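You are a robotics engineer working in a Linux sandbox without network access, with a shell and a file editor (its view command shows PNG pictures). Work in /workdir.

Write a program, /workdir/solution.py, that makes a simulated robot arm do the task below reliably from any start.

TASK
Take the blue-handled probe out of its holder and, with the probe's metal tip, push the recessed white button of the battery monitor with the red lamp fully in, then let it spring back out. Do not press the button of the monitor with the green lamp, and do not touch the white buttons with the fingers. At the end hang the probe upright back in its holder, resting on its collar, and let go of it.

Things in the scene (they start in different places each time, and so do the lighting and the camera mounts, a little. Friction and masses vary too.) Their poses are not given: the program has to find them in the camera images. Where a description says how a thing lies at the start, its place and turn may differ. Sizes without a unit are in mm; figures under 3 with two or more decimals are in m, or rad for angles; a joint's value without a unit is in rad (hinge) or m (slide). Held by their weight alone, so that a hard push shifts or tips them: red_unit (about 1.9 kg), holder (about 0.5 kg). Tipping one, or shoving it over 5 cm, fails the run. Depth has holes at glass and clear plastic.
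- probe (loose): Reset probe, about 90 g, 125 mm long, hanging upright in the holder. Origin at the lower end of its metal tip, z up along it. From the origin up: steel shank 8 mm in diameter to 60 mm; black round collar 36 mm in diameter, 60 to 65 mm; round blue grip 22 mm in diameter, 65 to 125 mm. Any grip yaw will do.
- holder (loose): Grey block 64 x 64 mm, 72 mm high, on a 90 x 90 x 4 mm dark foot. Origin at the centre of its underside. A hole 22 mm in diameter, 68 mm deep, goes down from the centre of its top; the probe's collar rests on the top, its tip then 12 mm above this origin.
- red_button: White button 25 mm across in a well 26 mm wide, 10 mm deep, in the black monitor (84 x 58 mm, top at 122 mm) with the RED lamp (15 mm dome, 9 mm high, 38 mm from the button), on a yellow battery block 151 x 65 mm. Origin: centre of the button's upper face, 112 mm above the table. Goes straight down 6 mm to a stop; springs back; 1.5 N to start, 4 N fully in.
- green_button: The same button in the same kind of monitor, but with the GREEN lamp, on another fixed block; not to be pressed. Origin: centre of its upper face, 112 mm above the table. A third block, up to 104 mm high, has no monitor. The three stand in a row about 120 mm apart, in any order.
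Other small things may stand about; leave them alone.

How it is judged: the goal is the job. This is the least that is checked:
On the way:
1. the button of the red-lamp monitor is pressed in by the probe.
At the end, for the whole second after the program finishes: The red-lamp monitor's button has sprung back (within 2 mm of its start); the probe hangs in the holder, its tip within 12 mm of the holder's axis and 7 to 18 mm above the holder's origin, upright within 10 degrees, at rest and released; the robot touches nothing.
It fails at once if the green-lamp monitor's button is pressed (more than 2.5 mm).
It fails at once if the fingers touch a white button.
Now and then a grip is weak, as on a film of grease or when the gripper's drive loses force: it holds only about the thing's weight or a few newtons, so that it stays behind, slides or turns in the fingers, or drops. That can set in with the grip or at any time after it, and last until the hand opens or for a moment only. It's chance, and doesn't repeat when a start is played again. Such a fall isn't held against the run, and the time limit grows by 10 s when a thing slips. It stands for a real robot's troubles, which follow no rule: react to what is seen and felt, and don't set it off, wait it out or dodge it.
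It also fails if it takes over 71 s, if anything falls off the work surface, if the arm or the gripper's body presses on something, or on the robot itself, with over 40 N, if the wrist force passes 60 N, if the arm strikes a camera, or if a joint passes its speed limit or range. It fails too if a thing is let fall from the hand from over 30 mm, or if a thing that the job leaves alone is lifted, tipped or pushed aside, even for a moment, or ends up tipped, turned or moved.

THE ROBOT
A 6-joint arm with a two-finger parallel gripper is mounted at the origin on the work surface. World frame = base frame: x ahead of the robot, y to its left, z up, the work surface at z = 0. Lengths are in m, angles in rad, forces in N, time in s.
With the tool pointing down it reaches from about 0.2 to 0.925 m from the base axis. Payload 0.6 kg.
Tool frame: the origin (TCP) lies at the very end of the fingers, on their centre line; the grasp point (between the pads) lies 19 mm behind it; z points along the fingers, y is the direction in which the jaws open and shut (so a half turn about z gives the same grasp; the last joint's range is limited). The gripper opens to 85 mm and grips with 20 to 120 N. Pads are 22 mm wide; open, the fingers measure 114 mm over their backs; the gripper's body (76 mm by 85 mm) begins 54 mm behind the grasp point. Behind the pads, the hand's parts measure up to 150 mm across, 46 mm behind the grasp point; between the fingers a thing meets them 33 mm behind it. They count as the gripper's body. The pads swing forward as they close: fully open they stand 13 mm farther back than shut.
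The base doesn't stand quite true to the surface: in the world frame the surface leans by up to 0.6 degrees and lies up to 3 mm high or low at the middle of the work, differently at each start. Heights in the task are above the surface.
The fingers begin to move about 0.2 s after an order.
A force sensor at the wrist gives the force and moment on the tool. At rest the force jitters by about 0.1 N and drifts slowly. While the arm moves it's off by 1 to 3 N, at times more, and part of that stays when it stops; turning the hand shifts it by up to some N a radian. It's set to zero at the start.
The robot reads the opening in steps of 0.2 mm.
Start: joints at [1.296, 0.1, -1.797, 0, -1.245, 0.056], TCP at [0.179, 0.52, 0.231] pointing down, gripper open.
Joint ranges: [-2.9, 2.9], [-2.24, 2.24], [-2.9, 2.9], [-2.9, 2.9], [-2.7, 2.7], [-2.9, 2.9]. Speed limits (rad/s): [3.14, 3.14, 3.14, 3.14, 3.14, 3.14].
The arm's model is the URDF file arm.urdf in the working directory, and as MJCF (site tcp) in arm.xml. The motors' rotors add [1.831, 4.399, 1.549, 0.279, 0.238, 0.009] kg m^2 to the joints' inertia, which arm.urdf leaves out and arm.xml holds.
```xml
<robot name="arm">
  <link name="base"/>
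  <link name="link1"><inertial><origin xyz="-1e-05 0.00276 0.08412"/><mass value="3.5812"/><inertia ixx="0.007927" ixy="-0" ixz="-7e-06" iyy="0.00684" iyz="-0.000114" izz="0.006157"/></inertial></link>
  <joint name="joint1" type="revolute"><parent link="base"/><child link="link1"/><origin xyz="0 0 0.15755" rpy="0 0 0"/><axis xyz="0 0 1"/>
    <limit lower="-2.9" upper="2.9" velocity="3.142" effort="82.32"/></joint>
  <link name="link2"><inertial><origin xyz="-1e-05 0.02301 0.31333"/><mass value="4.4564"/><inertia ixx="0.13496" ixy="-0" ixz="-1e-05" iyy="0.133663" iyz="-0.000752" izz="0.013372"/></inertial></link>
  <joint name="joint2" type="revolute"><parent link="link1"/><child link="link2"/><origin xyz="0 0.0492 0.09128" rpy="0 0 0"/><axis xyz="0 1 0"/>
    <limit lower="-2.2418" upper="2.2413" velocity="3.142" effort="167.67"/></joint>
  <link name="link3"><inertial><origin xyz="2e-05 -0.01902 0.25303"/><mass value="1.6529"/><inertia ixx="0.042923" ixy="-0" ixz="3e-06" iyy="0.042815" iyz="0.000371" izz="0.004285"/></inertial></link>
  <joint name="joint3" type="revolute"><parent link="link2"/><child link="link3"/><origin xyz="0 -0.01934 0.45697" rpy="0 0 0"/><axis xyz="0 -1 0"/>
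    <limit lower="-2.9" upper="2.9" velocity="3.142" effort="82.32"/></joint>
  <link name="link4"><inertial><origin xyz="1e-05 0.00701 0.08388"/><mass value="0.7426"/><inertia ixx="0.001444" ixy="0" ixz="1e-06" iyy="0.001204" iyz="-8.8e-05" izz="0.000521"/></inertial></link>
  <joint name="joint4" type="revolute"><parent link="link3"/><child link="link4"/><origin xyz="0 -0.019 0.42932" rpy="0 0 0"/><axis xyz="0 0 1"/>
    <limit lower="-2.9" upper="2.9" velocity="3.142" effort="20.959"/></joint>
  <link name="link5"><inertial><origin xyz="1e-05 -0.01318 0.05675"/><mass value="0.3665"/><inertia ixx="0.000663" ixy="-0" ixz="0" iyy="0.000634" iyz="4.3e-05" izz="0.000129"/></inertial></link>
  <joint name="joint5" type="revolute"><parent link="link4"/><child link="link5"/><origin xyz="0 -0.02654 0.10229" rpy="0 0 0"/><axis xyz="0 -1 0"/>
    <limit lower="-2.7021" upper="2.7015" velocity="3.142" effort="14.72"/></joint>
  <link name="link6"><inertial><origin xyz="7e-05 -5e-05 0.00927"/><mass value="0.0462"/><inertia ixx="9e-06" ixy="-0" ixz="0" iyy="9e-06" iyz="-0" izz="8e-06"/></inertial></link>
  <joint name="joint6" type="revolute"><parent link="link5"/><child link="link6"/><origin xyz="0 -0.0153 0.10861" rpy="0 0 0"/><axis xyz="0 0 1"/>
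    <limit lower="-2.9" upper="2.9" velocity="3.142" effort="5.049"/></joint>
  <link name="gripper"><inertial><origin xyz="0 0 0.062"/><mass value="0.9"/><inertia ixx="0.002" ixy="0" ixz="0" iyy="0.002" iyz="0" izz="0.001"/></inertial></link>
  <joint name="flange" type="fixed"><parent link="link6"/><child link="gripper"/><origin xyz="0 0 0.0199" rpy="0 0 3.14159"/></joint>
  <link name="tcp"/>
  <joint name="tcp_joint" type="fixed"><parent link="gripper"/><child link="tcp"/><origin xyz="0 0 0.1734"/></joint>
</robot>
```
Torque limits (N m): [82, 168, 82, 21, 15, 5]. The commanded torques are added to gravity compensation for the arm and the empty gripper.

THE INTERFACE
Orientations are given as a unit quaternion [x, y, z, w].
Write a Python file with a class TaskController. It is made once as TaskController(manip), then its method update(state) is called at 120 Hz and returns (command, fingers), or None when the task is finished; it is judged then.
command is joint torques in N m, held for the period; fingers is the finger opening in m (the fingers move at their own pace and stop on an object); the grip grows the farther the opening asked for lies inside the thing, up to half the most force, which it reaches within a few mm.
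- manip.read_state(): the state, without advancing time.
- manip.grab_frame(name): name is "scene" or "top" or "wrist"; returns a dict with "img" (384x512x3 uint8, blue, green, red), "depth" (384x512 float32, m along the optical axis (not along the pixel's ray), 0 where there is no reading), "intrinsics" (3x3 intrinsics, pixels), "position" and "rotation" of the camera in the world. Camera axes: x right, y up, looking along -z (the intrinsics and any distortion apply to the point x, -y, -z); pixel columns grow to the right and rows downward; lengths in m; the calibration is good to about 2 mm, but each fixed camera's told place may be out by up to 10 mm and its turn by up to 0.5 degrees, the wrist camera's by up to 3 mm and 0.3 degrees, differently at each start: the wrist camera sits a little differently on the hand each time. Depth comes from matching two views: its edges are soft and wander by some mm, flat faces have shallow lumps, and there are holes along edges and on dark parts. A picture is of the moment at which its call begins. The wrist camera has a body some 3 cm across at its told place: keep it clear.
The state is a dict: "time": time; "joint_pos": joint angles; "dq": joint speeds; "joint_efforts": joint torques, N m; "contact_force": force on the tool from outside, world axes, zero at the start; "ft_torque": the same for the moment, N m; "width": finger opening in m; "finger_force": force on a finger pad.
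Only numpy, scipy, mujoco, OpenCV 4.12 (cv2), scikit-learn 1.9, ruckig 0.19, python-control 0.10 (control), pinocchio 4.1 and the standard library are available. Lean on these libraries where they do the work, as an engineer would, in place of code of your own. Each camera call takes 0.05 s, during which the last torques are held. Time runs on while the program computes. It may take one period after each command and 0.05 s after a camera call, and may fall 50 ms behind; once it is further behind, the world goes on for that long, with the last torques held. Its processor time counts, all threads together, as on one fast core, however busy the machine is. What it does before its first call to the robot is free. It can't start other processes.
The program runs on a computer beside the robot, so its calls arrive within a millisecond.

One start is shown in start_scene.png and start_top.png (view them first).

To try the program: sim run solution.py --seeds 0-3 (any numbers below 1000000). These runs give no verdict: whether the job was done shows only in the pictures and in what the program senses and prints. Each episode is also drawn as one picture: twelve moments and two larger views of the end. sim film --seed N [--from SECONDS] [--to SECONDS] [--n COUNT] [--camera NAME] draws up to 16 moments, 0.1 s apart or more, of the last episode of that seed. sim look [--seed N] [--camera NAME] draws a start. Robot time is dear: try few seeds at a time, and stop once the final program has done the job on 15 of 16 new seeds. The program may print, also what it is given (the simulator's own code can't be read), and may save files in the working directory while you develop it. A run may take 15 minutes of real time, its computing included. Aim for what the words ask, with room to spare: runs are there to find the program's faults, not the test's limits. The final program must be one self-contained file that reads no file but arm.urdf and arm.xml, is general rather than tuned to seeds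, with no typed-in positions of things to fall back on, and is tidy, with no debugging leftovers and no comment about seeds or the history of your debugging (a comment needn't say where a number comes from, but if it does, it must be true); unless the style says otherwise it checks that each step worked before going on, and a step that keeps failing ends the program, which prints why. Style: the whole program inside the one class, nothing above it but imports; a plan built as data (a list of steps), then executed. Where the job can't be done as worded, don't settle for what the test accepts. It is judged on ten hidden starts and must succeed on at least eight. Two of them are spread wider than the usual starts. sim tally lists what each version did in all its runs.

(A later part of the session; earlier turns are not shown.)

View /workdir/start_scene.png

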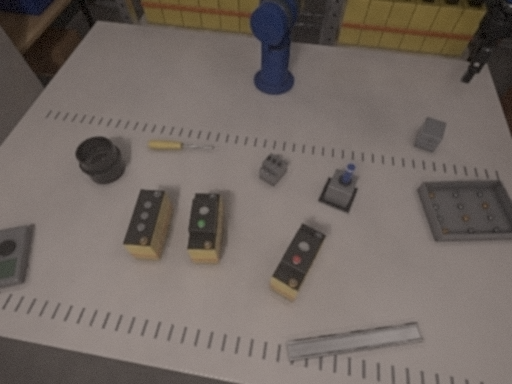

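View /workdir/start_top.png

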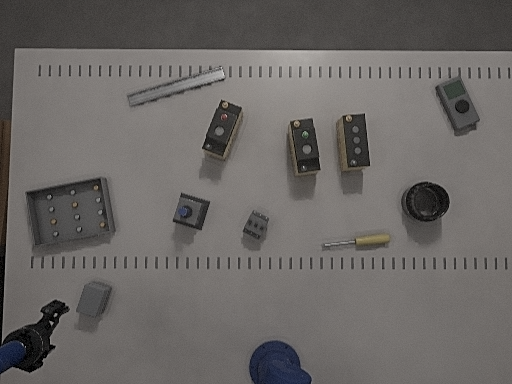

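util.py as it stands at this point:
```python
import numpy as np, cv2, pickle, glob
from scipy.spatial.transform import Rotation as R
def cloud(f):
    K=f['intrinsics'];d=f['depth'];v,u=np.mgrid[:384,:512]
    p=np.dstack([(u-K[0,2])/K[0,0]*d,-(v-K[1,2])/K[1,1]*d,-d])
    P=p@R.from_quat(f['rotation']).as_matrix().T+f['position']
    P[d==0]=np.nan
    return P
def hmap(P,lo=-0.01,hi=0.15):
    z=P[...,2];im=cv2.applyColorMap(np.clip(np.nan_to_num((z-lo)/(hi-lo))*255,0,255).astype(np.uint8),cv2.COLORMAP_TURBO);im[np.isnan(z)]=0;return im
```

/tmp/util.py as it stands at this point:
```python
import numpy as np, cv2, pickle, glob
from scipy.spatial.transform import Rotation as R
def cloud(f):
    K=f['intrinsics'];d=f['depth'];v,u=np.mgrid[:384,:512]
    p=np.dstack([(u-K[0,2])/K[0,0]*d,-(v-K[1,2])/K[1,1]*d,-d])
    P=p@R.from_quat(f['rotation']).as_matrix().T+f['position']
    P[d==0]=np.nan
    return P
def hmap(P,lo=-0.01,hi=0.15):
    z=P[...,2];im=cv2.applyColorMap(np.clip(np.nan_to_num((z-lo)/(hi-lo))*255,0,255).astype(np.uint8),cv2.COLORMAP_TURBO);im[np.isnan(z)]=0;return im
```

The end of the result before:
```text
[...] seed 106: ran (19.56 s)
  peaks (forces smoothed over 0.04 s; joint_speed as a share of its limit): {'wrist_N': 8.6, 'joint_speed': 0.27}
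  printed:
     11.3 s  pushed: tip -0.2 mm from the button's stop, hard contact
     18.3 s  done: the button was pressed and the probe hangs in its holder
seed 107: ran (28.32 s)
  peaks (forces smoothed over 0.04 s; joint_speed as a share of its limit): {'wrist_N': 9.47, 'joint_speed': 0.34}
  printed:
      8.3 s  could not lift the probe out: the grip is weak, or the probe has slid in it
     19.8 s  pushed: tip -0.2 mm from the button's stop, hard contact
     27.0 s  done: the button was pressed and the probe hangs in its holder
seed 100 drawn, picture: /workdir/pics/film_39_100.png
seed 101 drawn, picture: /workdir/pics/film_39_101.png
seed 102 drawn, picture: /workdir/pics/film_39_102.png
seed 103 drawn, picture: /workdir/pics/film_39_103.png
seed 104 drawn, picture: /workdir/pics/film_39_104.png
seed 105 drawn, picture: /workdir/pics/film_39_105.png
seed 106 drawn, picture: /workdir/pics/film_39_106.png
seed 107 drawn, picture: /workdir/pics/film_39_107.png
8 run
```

```bash
cd /workdir; sim run solution.py --seeds 108-115 | grep -v drawn; python - <<'E'
import cv2,glob,numpy as np
fs=[sorted(glob.glob(f'pics/film_*_{s}.png'))[-1] for s in range(100,116)]
for k in (0,1):
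    t=[cv2.putText(cv2.resize(cv2.imread(f)[675:],(1000,375)),f[-7:-4],(400,25),0,.8,(0,255,255),2) for f in fs[8*k:8*k+8]]
    cv2.imwrite(f'end{k}.png',np.vstack([np.hstack(t[i:i+2]) for i in range(0,8,2)]))
E
```

View /workdir/end0.png

View /workdir/end1.png

```text
seed 108: ran (20.11 s)
  peaks (forces smoothed over 0.04 s; joint_speed as a share of its limit): {'wrist_N': 9.1, 'joint_speed': 0.32}
  printed:
     11.7 s  pushed: tip -0.6 mm from the button's stop, hard contact
     18.8 s  done: the button was pressed and the probe hangs in its holder
seed 109: ran (18.56 s)
  peaks (forces smoothed over 0.04 s; joint_speed as a share of its limit): {'wrist_N': 9.7, 'joint_speed': 0.31}
  printed:
     10.6 s  pushed: tip -0.5 mm from the button's stop, hard contact
     17.3 s  done: the button was pressed and the probe hangs in its holder
seed 110: ran (17.67 s)
  peaks (forces smoothed over 0.04 s; joint_speed as a share of its limit): {'wrist_N': 8.67, 'joint_speed': 0.27}
  printed:
      9.9 s  pushed: tip -1.0 mm from the button's stop, hard contact
     16.4 s  done: the button was pressed and the probe hangs in its holder
seed 111: ran (30.42 s)
  peaks (forces smoothed over 0.04 s; joint_speed as a share of its limit): {'wrist_N': 8.29, 'joint_speed': 0.29}
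  printed:
      6.8 s  could not lift the probe out: the probe has slipped out of the fingers
     13.1 s  could not lift the probe out: the probe has slipped out of the fingers
     22.6 s  pushed: tip -0.3 mm from the button's stop, hard contact
     29.1 s  done: the button was pressed and the probe hangs in its holder
seed 112: ran (22.89 s)
  peaks (forces smoothed over 0.04 s; joint_speed as a share of its limit): {'wrist_N': 8.5, 'joint_speed': 0.43}
  printed:
     13.4 s  pushed: tip -0.6 mm from the button's stop, hard contact
     21.6 s  done: the button was pressed and the probe hangs in its holder
seed 113: ran (20.32 s)
  peaks (forces smoothed over 0.04 s; joint_speed as a share of its limit): {'wrist_N': 9.23, 'joint_speed': 0.32}
  printed:
     11.8 s  pushed: tip -0.0 mm from the button's stop, hard contact
     19.0 s  done: the button was pressed and the probe hangs in its holder
seed 114: ran (21.38 s)
  peaks (forces smoothed over 0.04 s; joint_speed as a share of its limit): {'wrist_N': 9.28, 'joint_speed': 0.4}
  printed:
     12.5 s  pushed: tip -0.7 mm from the button's stop, hard contact
     20.1 s  done: the button was pressed and the probe hangs in its holder
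seed 115: ran (21.54 s)
  peaks (forces smoothed over 0.04 s; joint_speed as a share of its limit): {'wrist_N': 9.02, 'joint_speed': 0.42}
  printed:
     12.4 s  pushed: tip -0.5 mm from the button's stop, hard contact
     20.2 s  done: the button was pressed and the probe hangs in its holder
8 run
```

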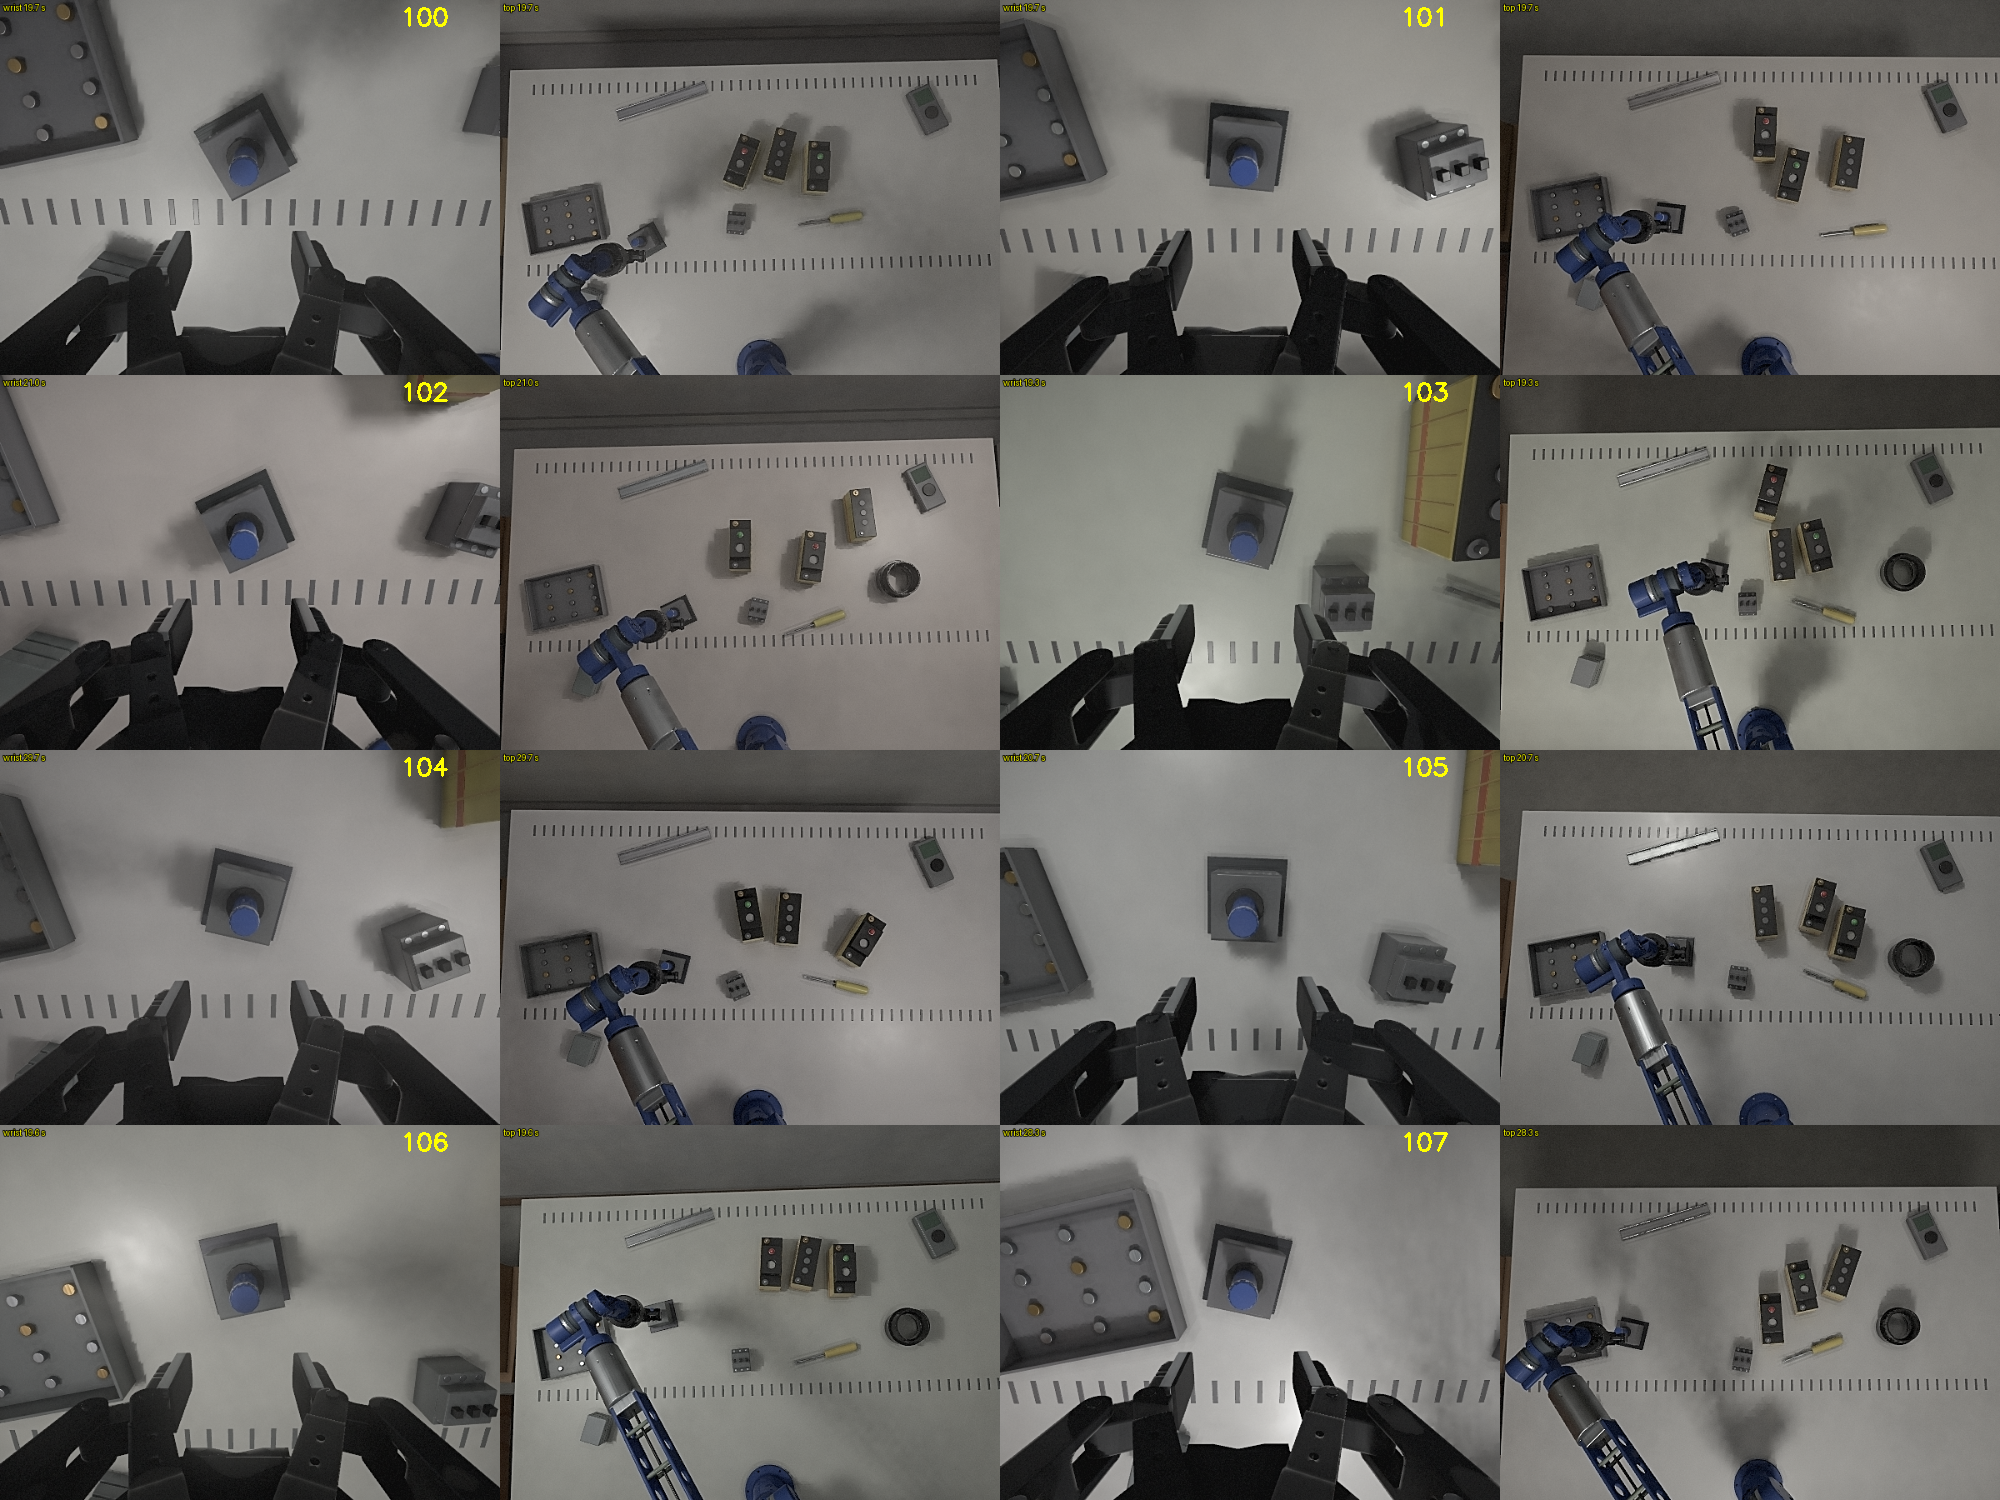

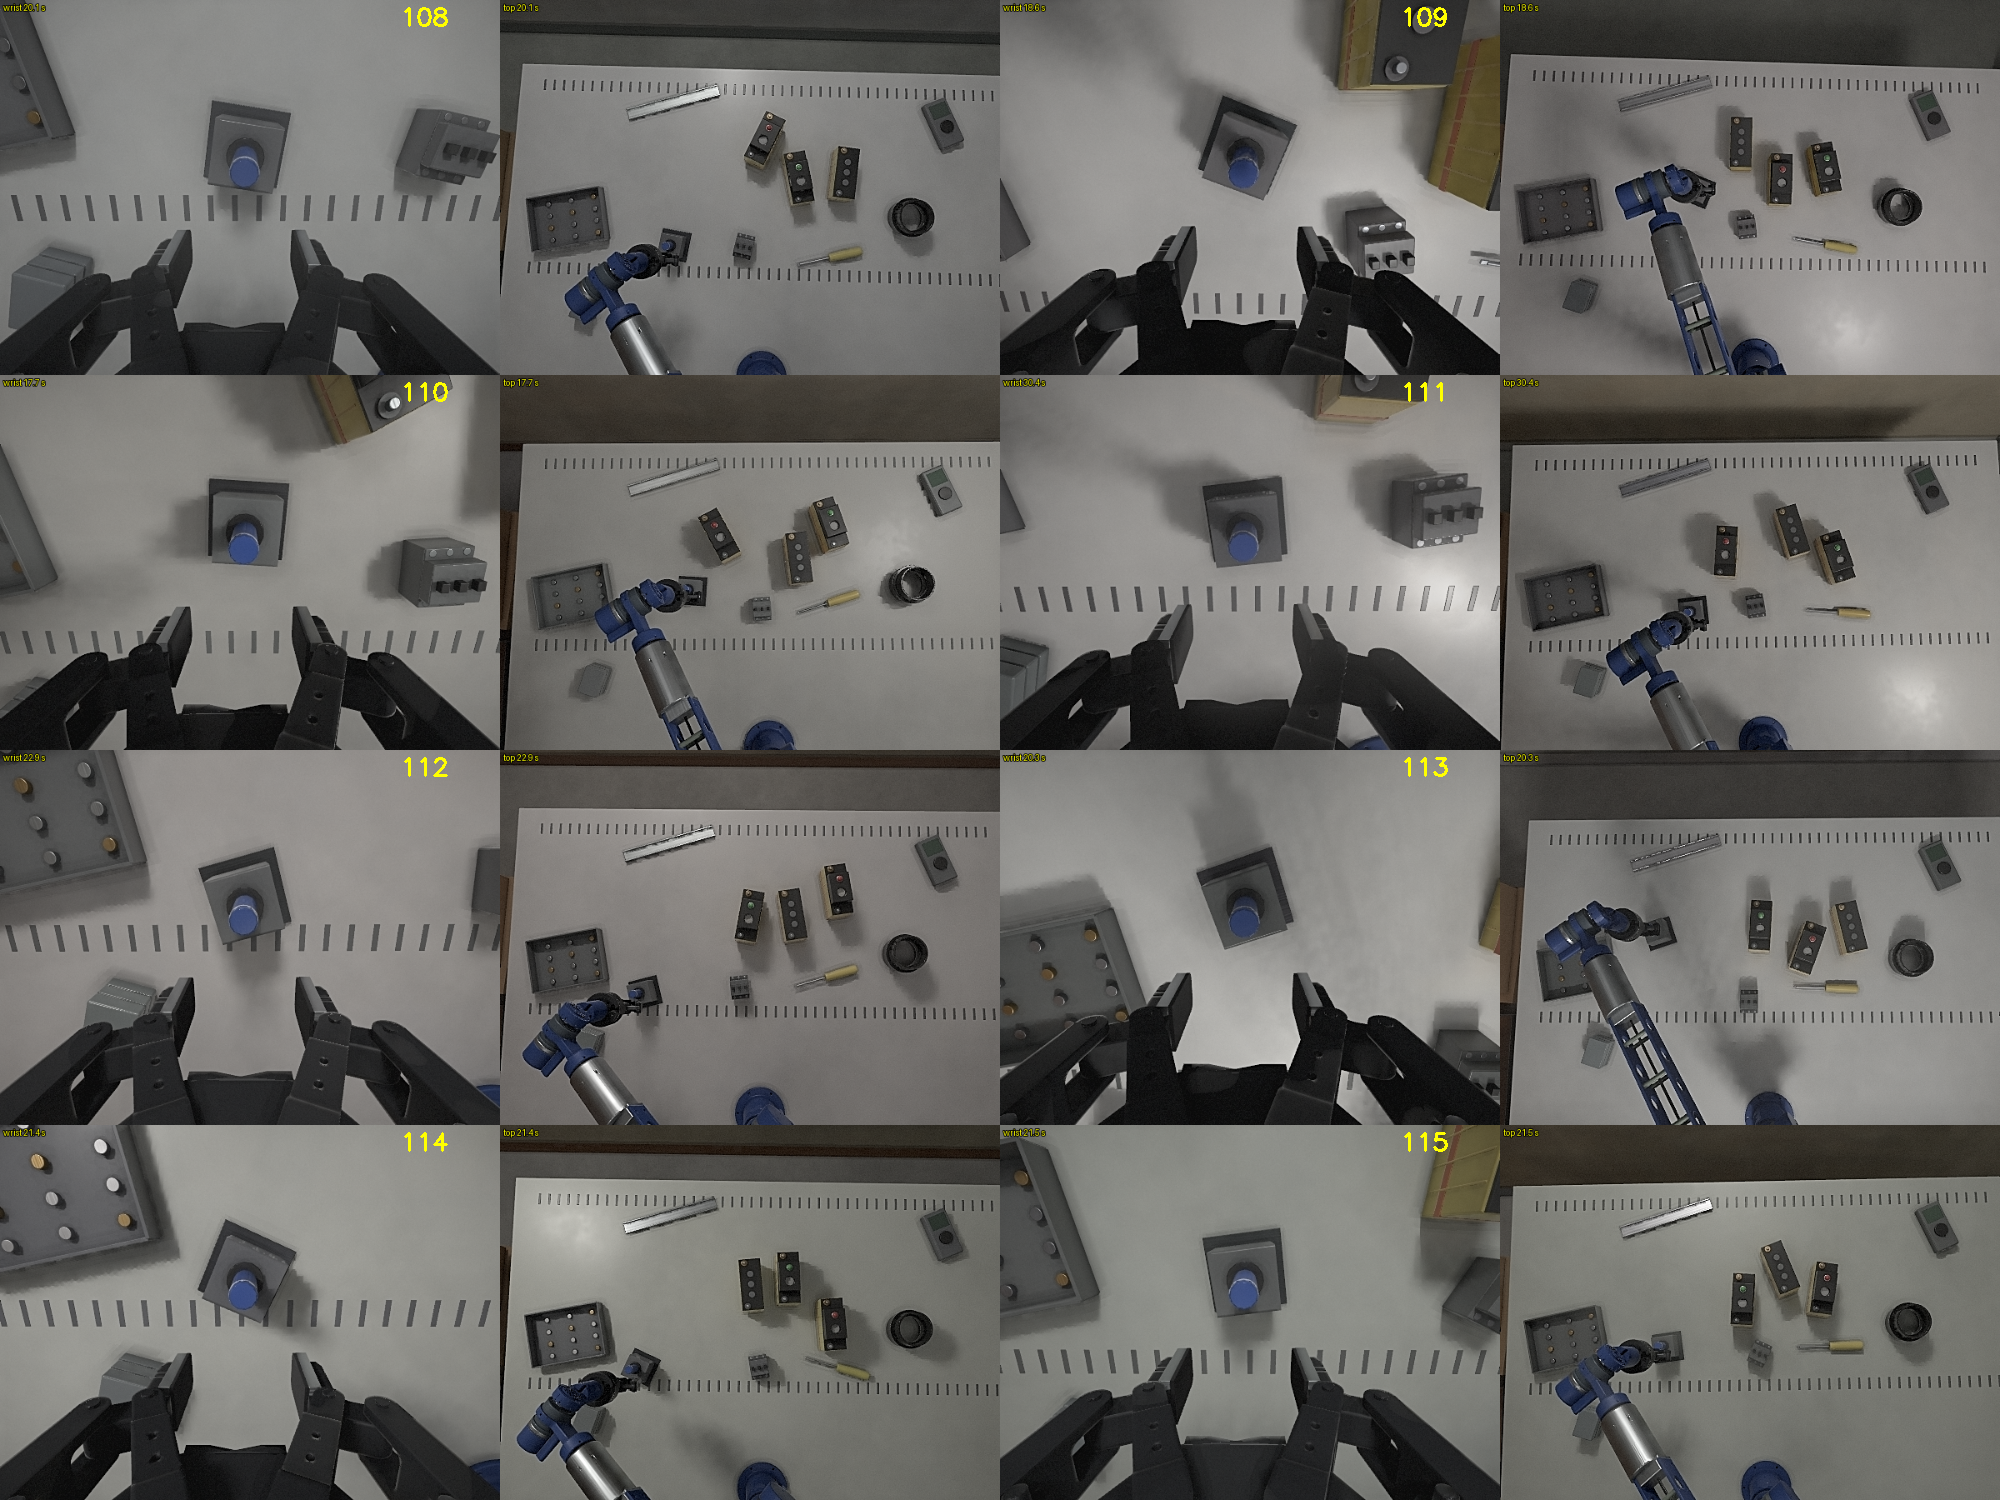

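```bash
cd /workdir; i=0; for p in 100:11.2 101:11.3 102:12.1 103:11.2 104:20.9 105:12.0 106:11.3 107:19.8 108:11.7 109:10.6 110:9.9 111:22.6 112:13.4 113:11.8 114:12.5 115:12.4; do s=${p%:*}; t=${p#*:}; sim film --seed $s --from $t --to $(python -c "print($t+0.1)") --n 1 --camera wrist; done > /tmp/l.txt 2>&1; python - <<'E'
import cv2,numpy as np
fs=[l.split()[-1] for l in open('/tmp/l.txt') if 'picture' in l];print(len(fs),cv2.imread(fs[0]).shape)
t=[]
for f in fs:
    i=cv2.imread(f);x=np.flatnonzero(i.max((0,2))>0);t.append(cv2.resize(i[:,:x[-1]+1],(400,300)))
cv2.imwrite('m.png',np.vstack([np.hstack(t[k:k+4]) for k in range(0,16,4)]))
E
sim tally | cut -c1-200; md5sum solution.py
```

View /workdir/m.png

```text
16 (450, 1200, 3)
versions 1-9: 20 runs
version 10, dev.py: 1 runs, on seeds 5; peak wrist force 10 N, highest fall 1 mm, largest shift of a thing to be left alone 0 mm
version 11, dev.py: 1 runs, on seeds 6; peak wrist force 8 N, highest fall 8 mm, largest shift of a thing to be left alone 0 mm
version 12, dev.py: 1 runs, on seeds 7; peak wrist force 8 N, highest fall 125 mm, largest shift of a thing to be left alone 0 mm
version 13, dev.py: 1 runs, on seeds 8; peak wrist force 9 N, highest fall 30 mm, largest shift of a thing to be left alone 0 mm
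version 14, dev.py: 1 runs, on seeds 7; peak wrist force 9 N, highest fall 126 mm, largest shift of a thing to be left alone 0 mm
version 15, dev.py: 1 runs, on seeds 8; peak wrist force 9 N, highest fall 30 mm, largest shift of a thing to be left alone 0 mm
version 16, dev.py: 1 runs, on seeds 7; peak wrist force 8 N, highest fall 118 mm, largest shift of a thing to be left alone 0 mm
version 17, dev.py: 1 runs, on seeds 9; peak wrist force 9 N, highest fall 3 mm, largest shift of a thing to be left alone 0 mm
version 18, dev.py: 1 runs, on seeds 16; peak wrist force 9 N, highest fall 106 mm, largest shift of a thing to be left alone 0 mm
version 19, dev.py: 1 runs, on seeds 16; peak wrist force 9 N, highest fall 106 mm, largest shift of a thing to be left alone 0 mm
version 20, dev.py: 1 runs, on seeds 4; peak wrist force 9 N, highest fall 131 mm, largest shift of a thing to be left alone 5 mm
version 21, solution.py as it stands: 16 runs, on seeds 100-115; peak wrist force 10 N, highest fall 0 mm, largest shift of a thing to be left alone 0 mm
aa72f6c6a26ed32d3d52ab7bb98614b5  solution.py
```

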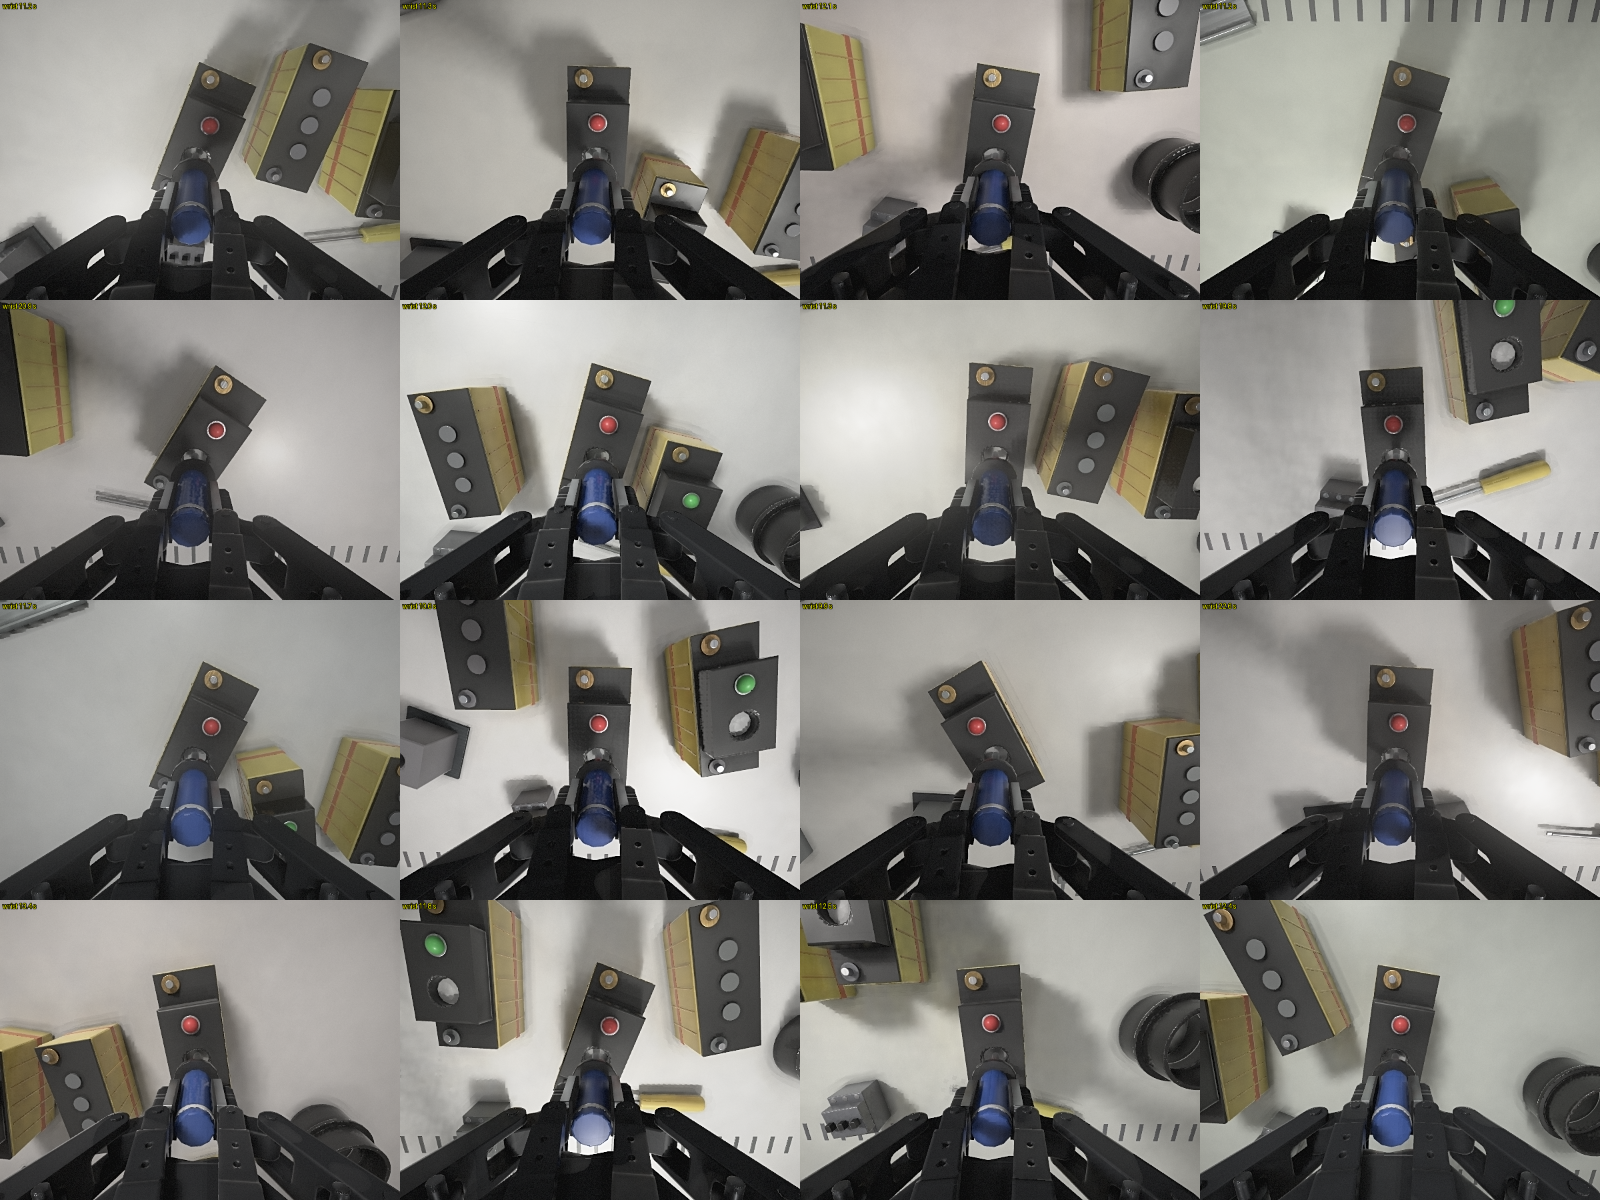

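```bash
cd /workdir; sim tally dev.py | cut -c1-190 | head -12; python - <<'E'
from util import *
log,fr=pickle.load(open('data/run_1799221758.264.pkl','rb'))
f=[x for x in fr if x['name']=='scene'];print([round(x['st']['time'],1) for x in f])
g=[cv2.resize(x['img'][110:330,110:420],None,fx=2.5,fy=2.5) for x in f]
d=[cv2.convertScaleAbs(cv2.absdiff(cv2.GaussianBlur(a,(7,7),0),cv2.GaussianBlur(b,(7,7),0)),alpha=5) for a,b in ((g[1],g[2]),(g[2],g[3]))]
cv2.imwrite('m.png',np.vstack([np.hstack(g[2:4]),np.hstack(d)]))
E
```

View /workdir/m.png

```text
versions 1-9: 20 runs
version 10, dev.py: 1 runs, on seeds 5; peak wrist force 10 N, highest fall 1 mm, largest shift of a thing to be left alone 0 mm
version 11, dev.py: 1 runs, on seeds 6; peak wrist force 8 N, highest fall 8 mm, largest shift of a thing to be left alone 0 mm
version 12, dev.py: 1 runs, on seeds 7; peak wrist force 8 N, highest fall 125 mm, largest shift of a thing to be left alone 0 mm
version 13, dev.py: 1 runs, on seeds 8; peak wrist force 9 N, highest fall 30 mm, largest shift of a thing to be left alone 0 mm
version 14, dev.py: 1 runs, on seeds 7; peak wrist force 9 N, highest fall 126 mm, largest shift of a thing to be left alone 0 mm
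version 15, dev.py: 1 runs, on seeds 8; peak wrist force 9 N, highest fall 30 mm, largest shift of a thing to be left alone 0 mm
version 16, dev.py: 1 runs, on seeds 7; peak wrist force 8 N, highest fall 118 mm, largest shift of a thing to be left alone 0 mm
version 17, dev.py: 1 runs, on seeds 9; peak wrist force 9 N, highest fall 3 mm, largest shift of a thing to be left alone 0 mm
version 18, dev.py: 1 runs, on seeds 16; peak wrist force 9 N, highest fall 106 mm, largest shift of a thing to be left alone 0 mm
version 19, dev.py: 1 runs, on seeds 16; peak wrist force 9 N, highest fall 106 mm, largest shift of a thing to be left alone 0 mm
version 20, dev.py as it stands: 1 runs, on seeds 4; peak wrist force 9 N, highest fall 131 mm, largest shift of a thing to be left alone 5 mm
[0.0, 10.2, 18.1, 35.2]
```

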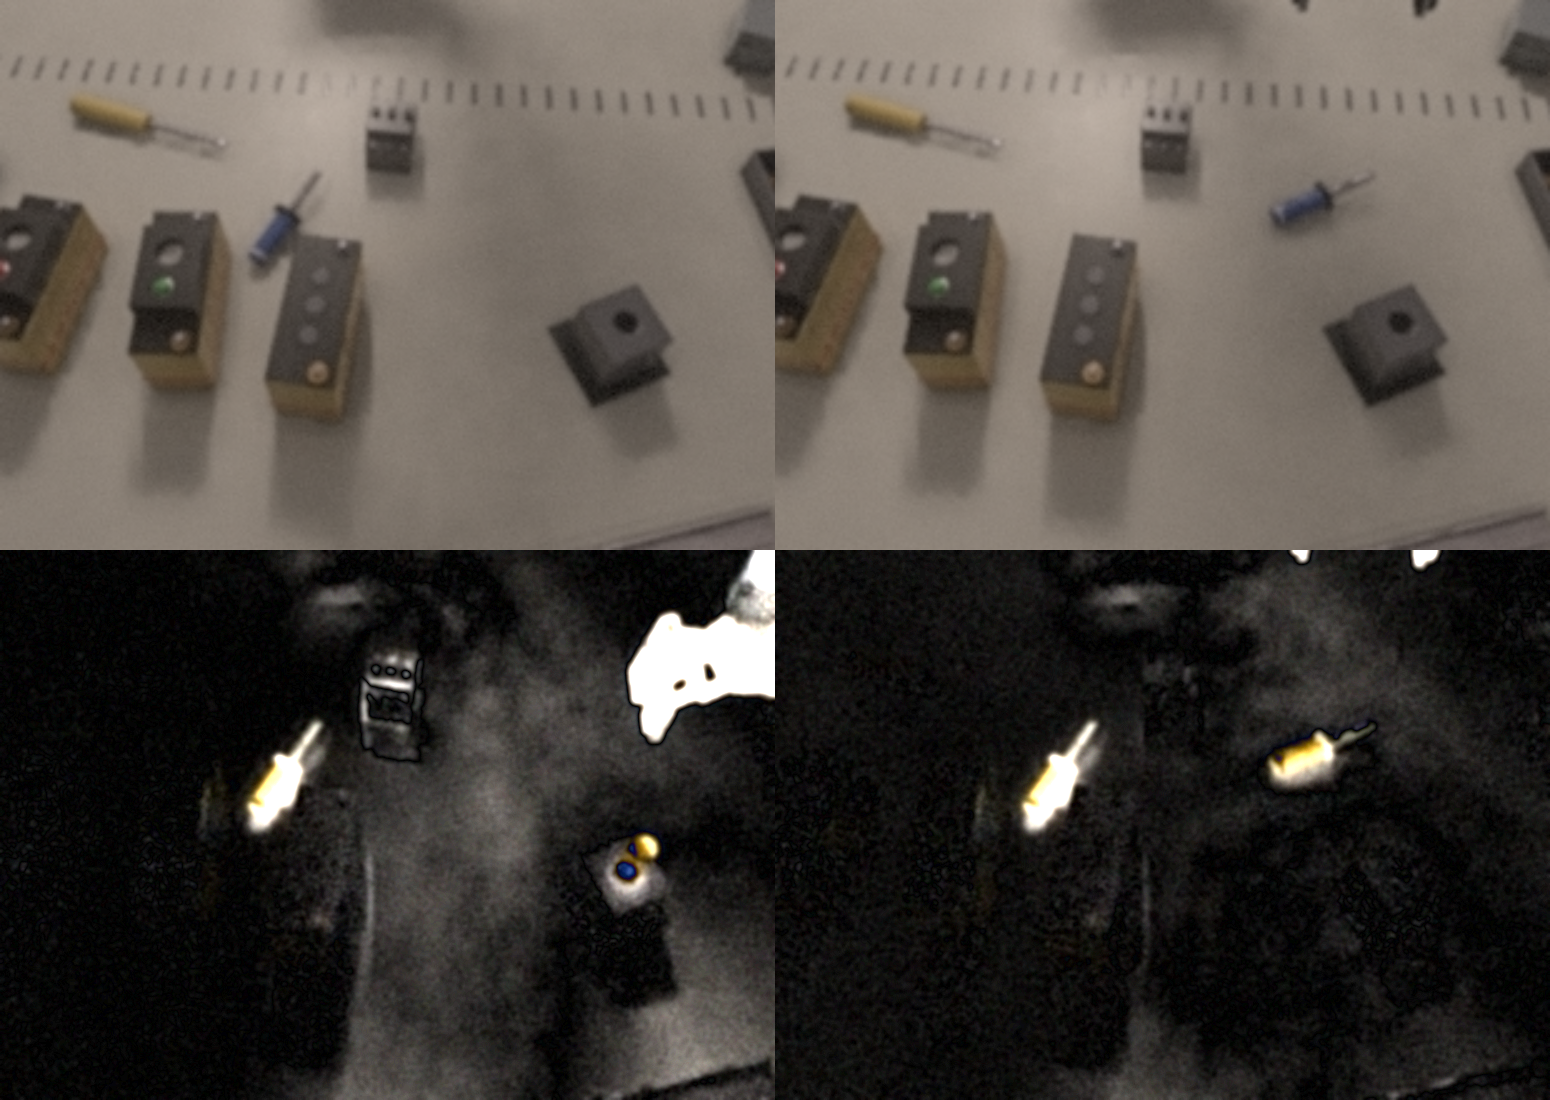

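```bash
cd /workdir; rm -rf data __pycache__ cap.py proto.py dev.py mkdev.py inj*.py inj.sh t[0-9]*.py util.py m.png m2.png end?.png; ls; md5sum solution.py; grep -n -i -e seed -e pickle -e 'open(' solution.py
```

```text
arm.urdf
arm.xml
pics
solution.py
start_scene.png
start_top.png
aa72f6c6a26ed32d3d52ab7bb98614b5  solution.py
```

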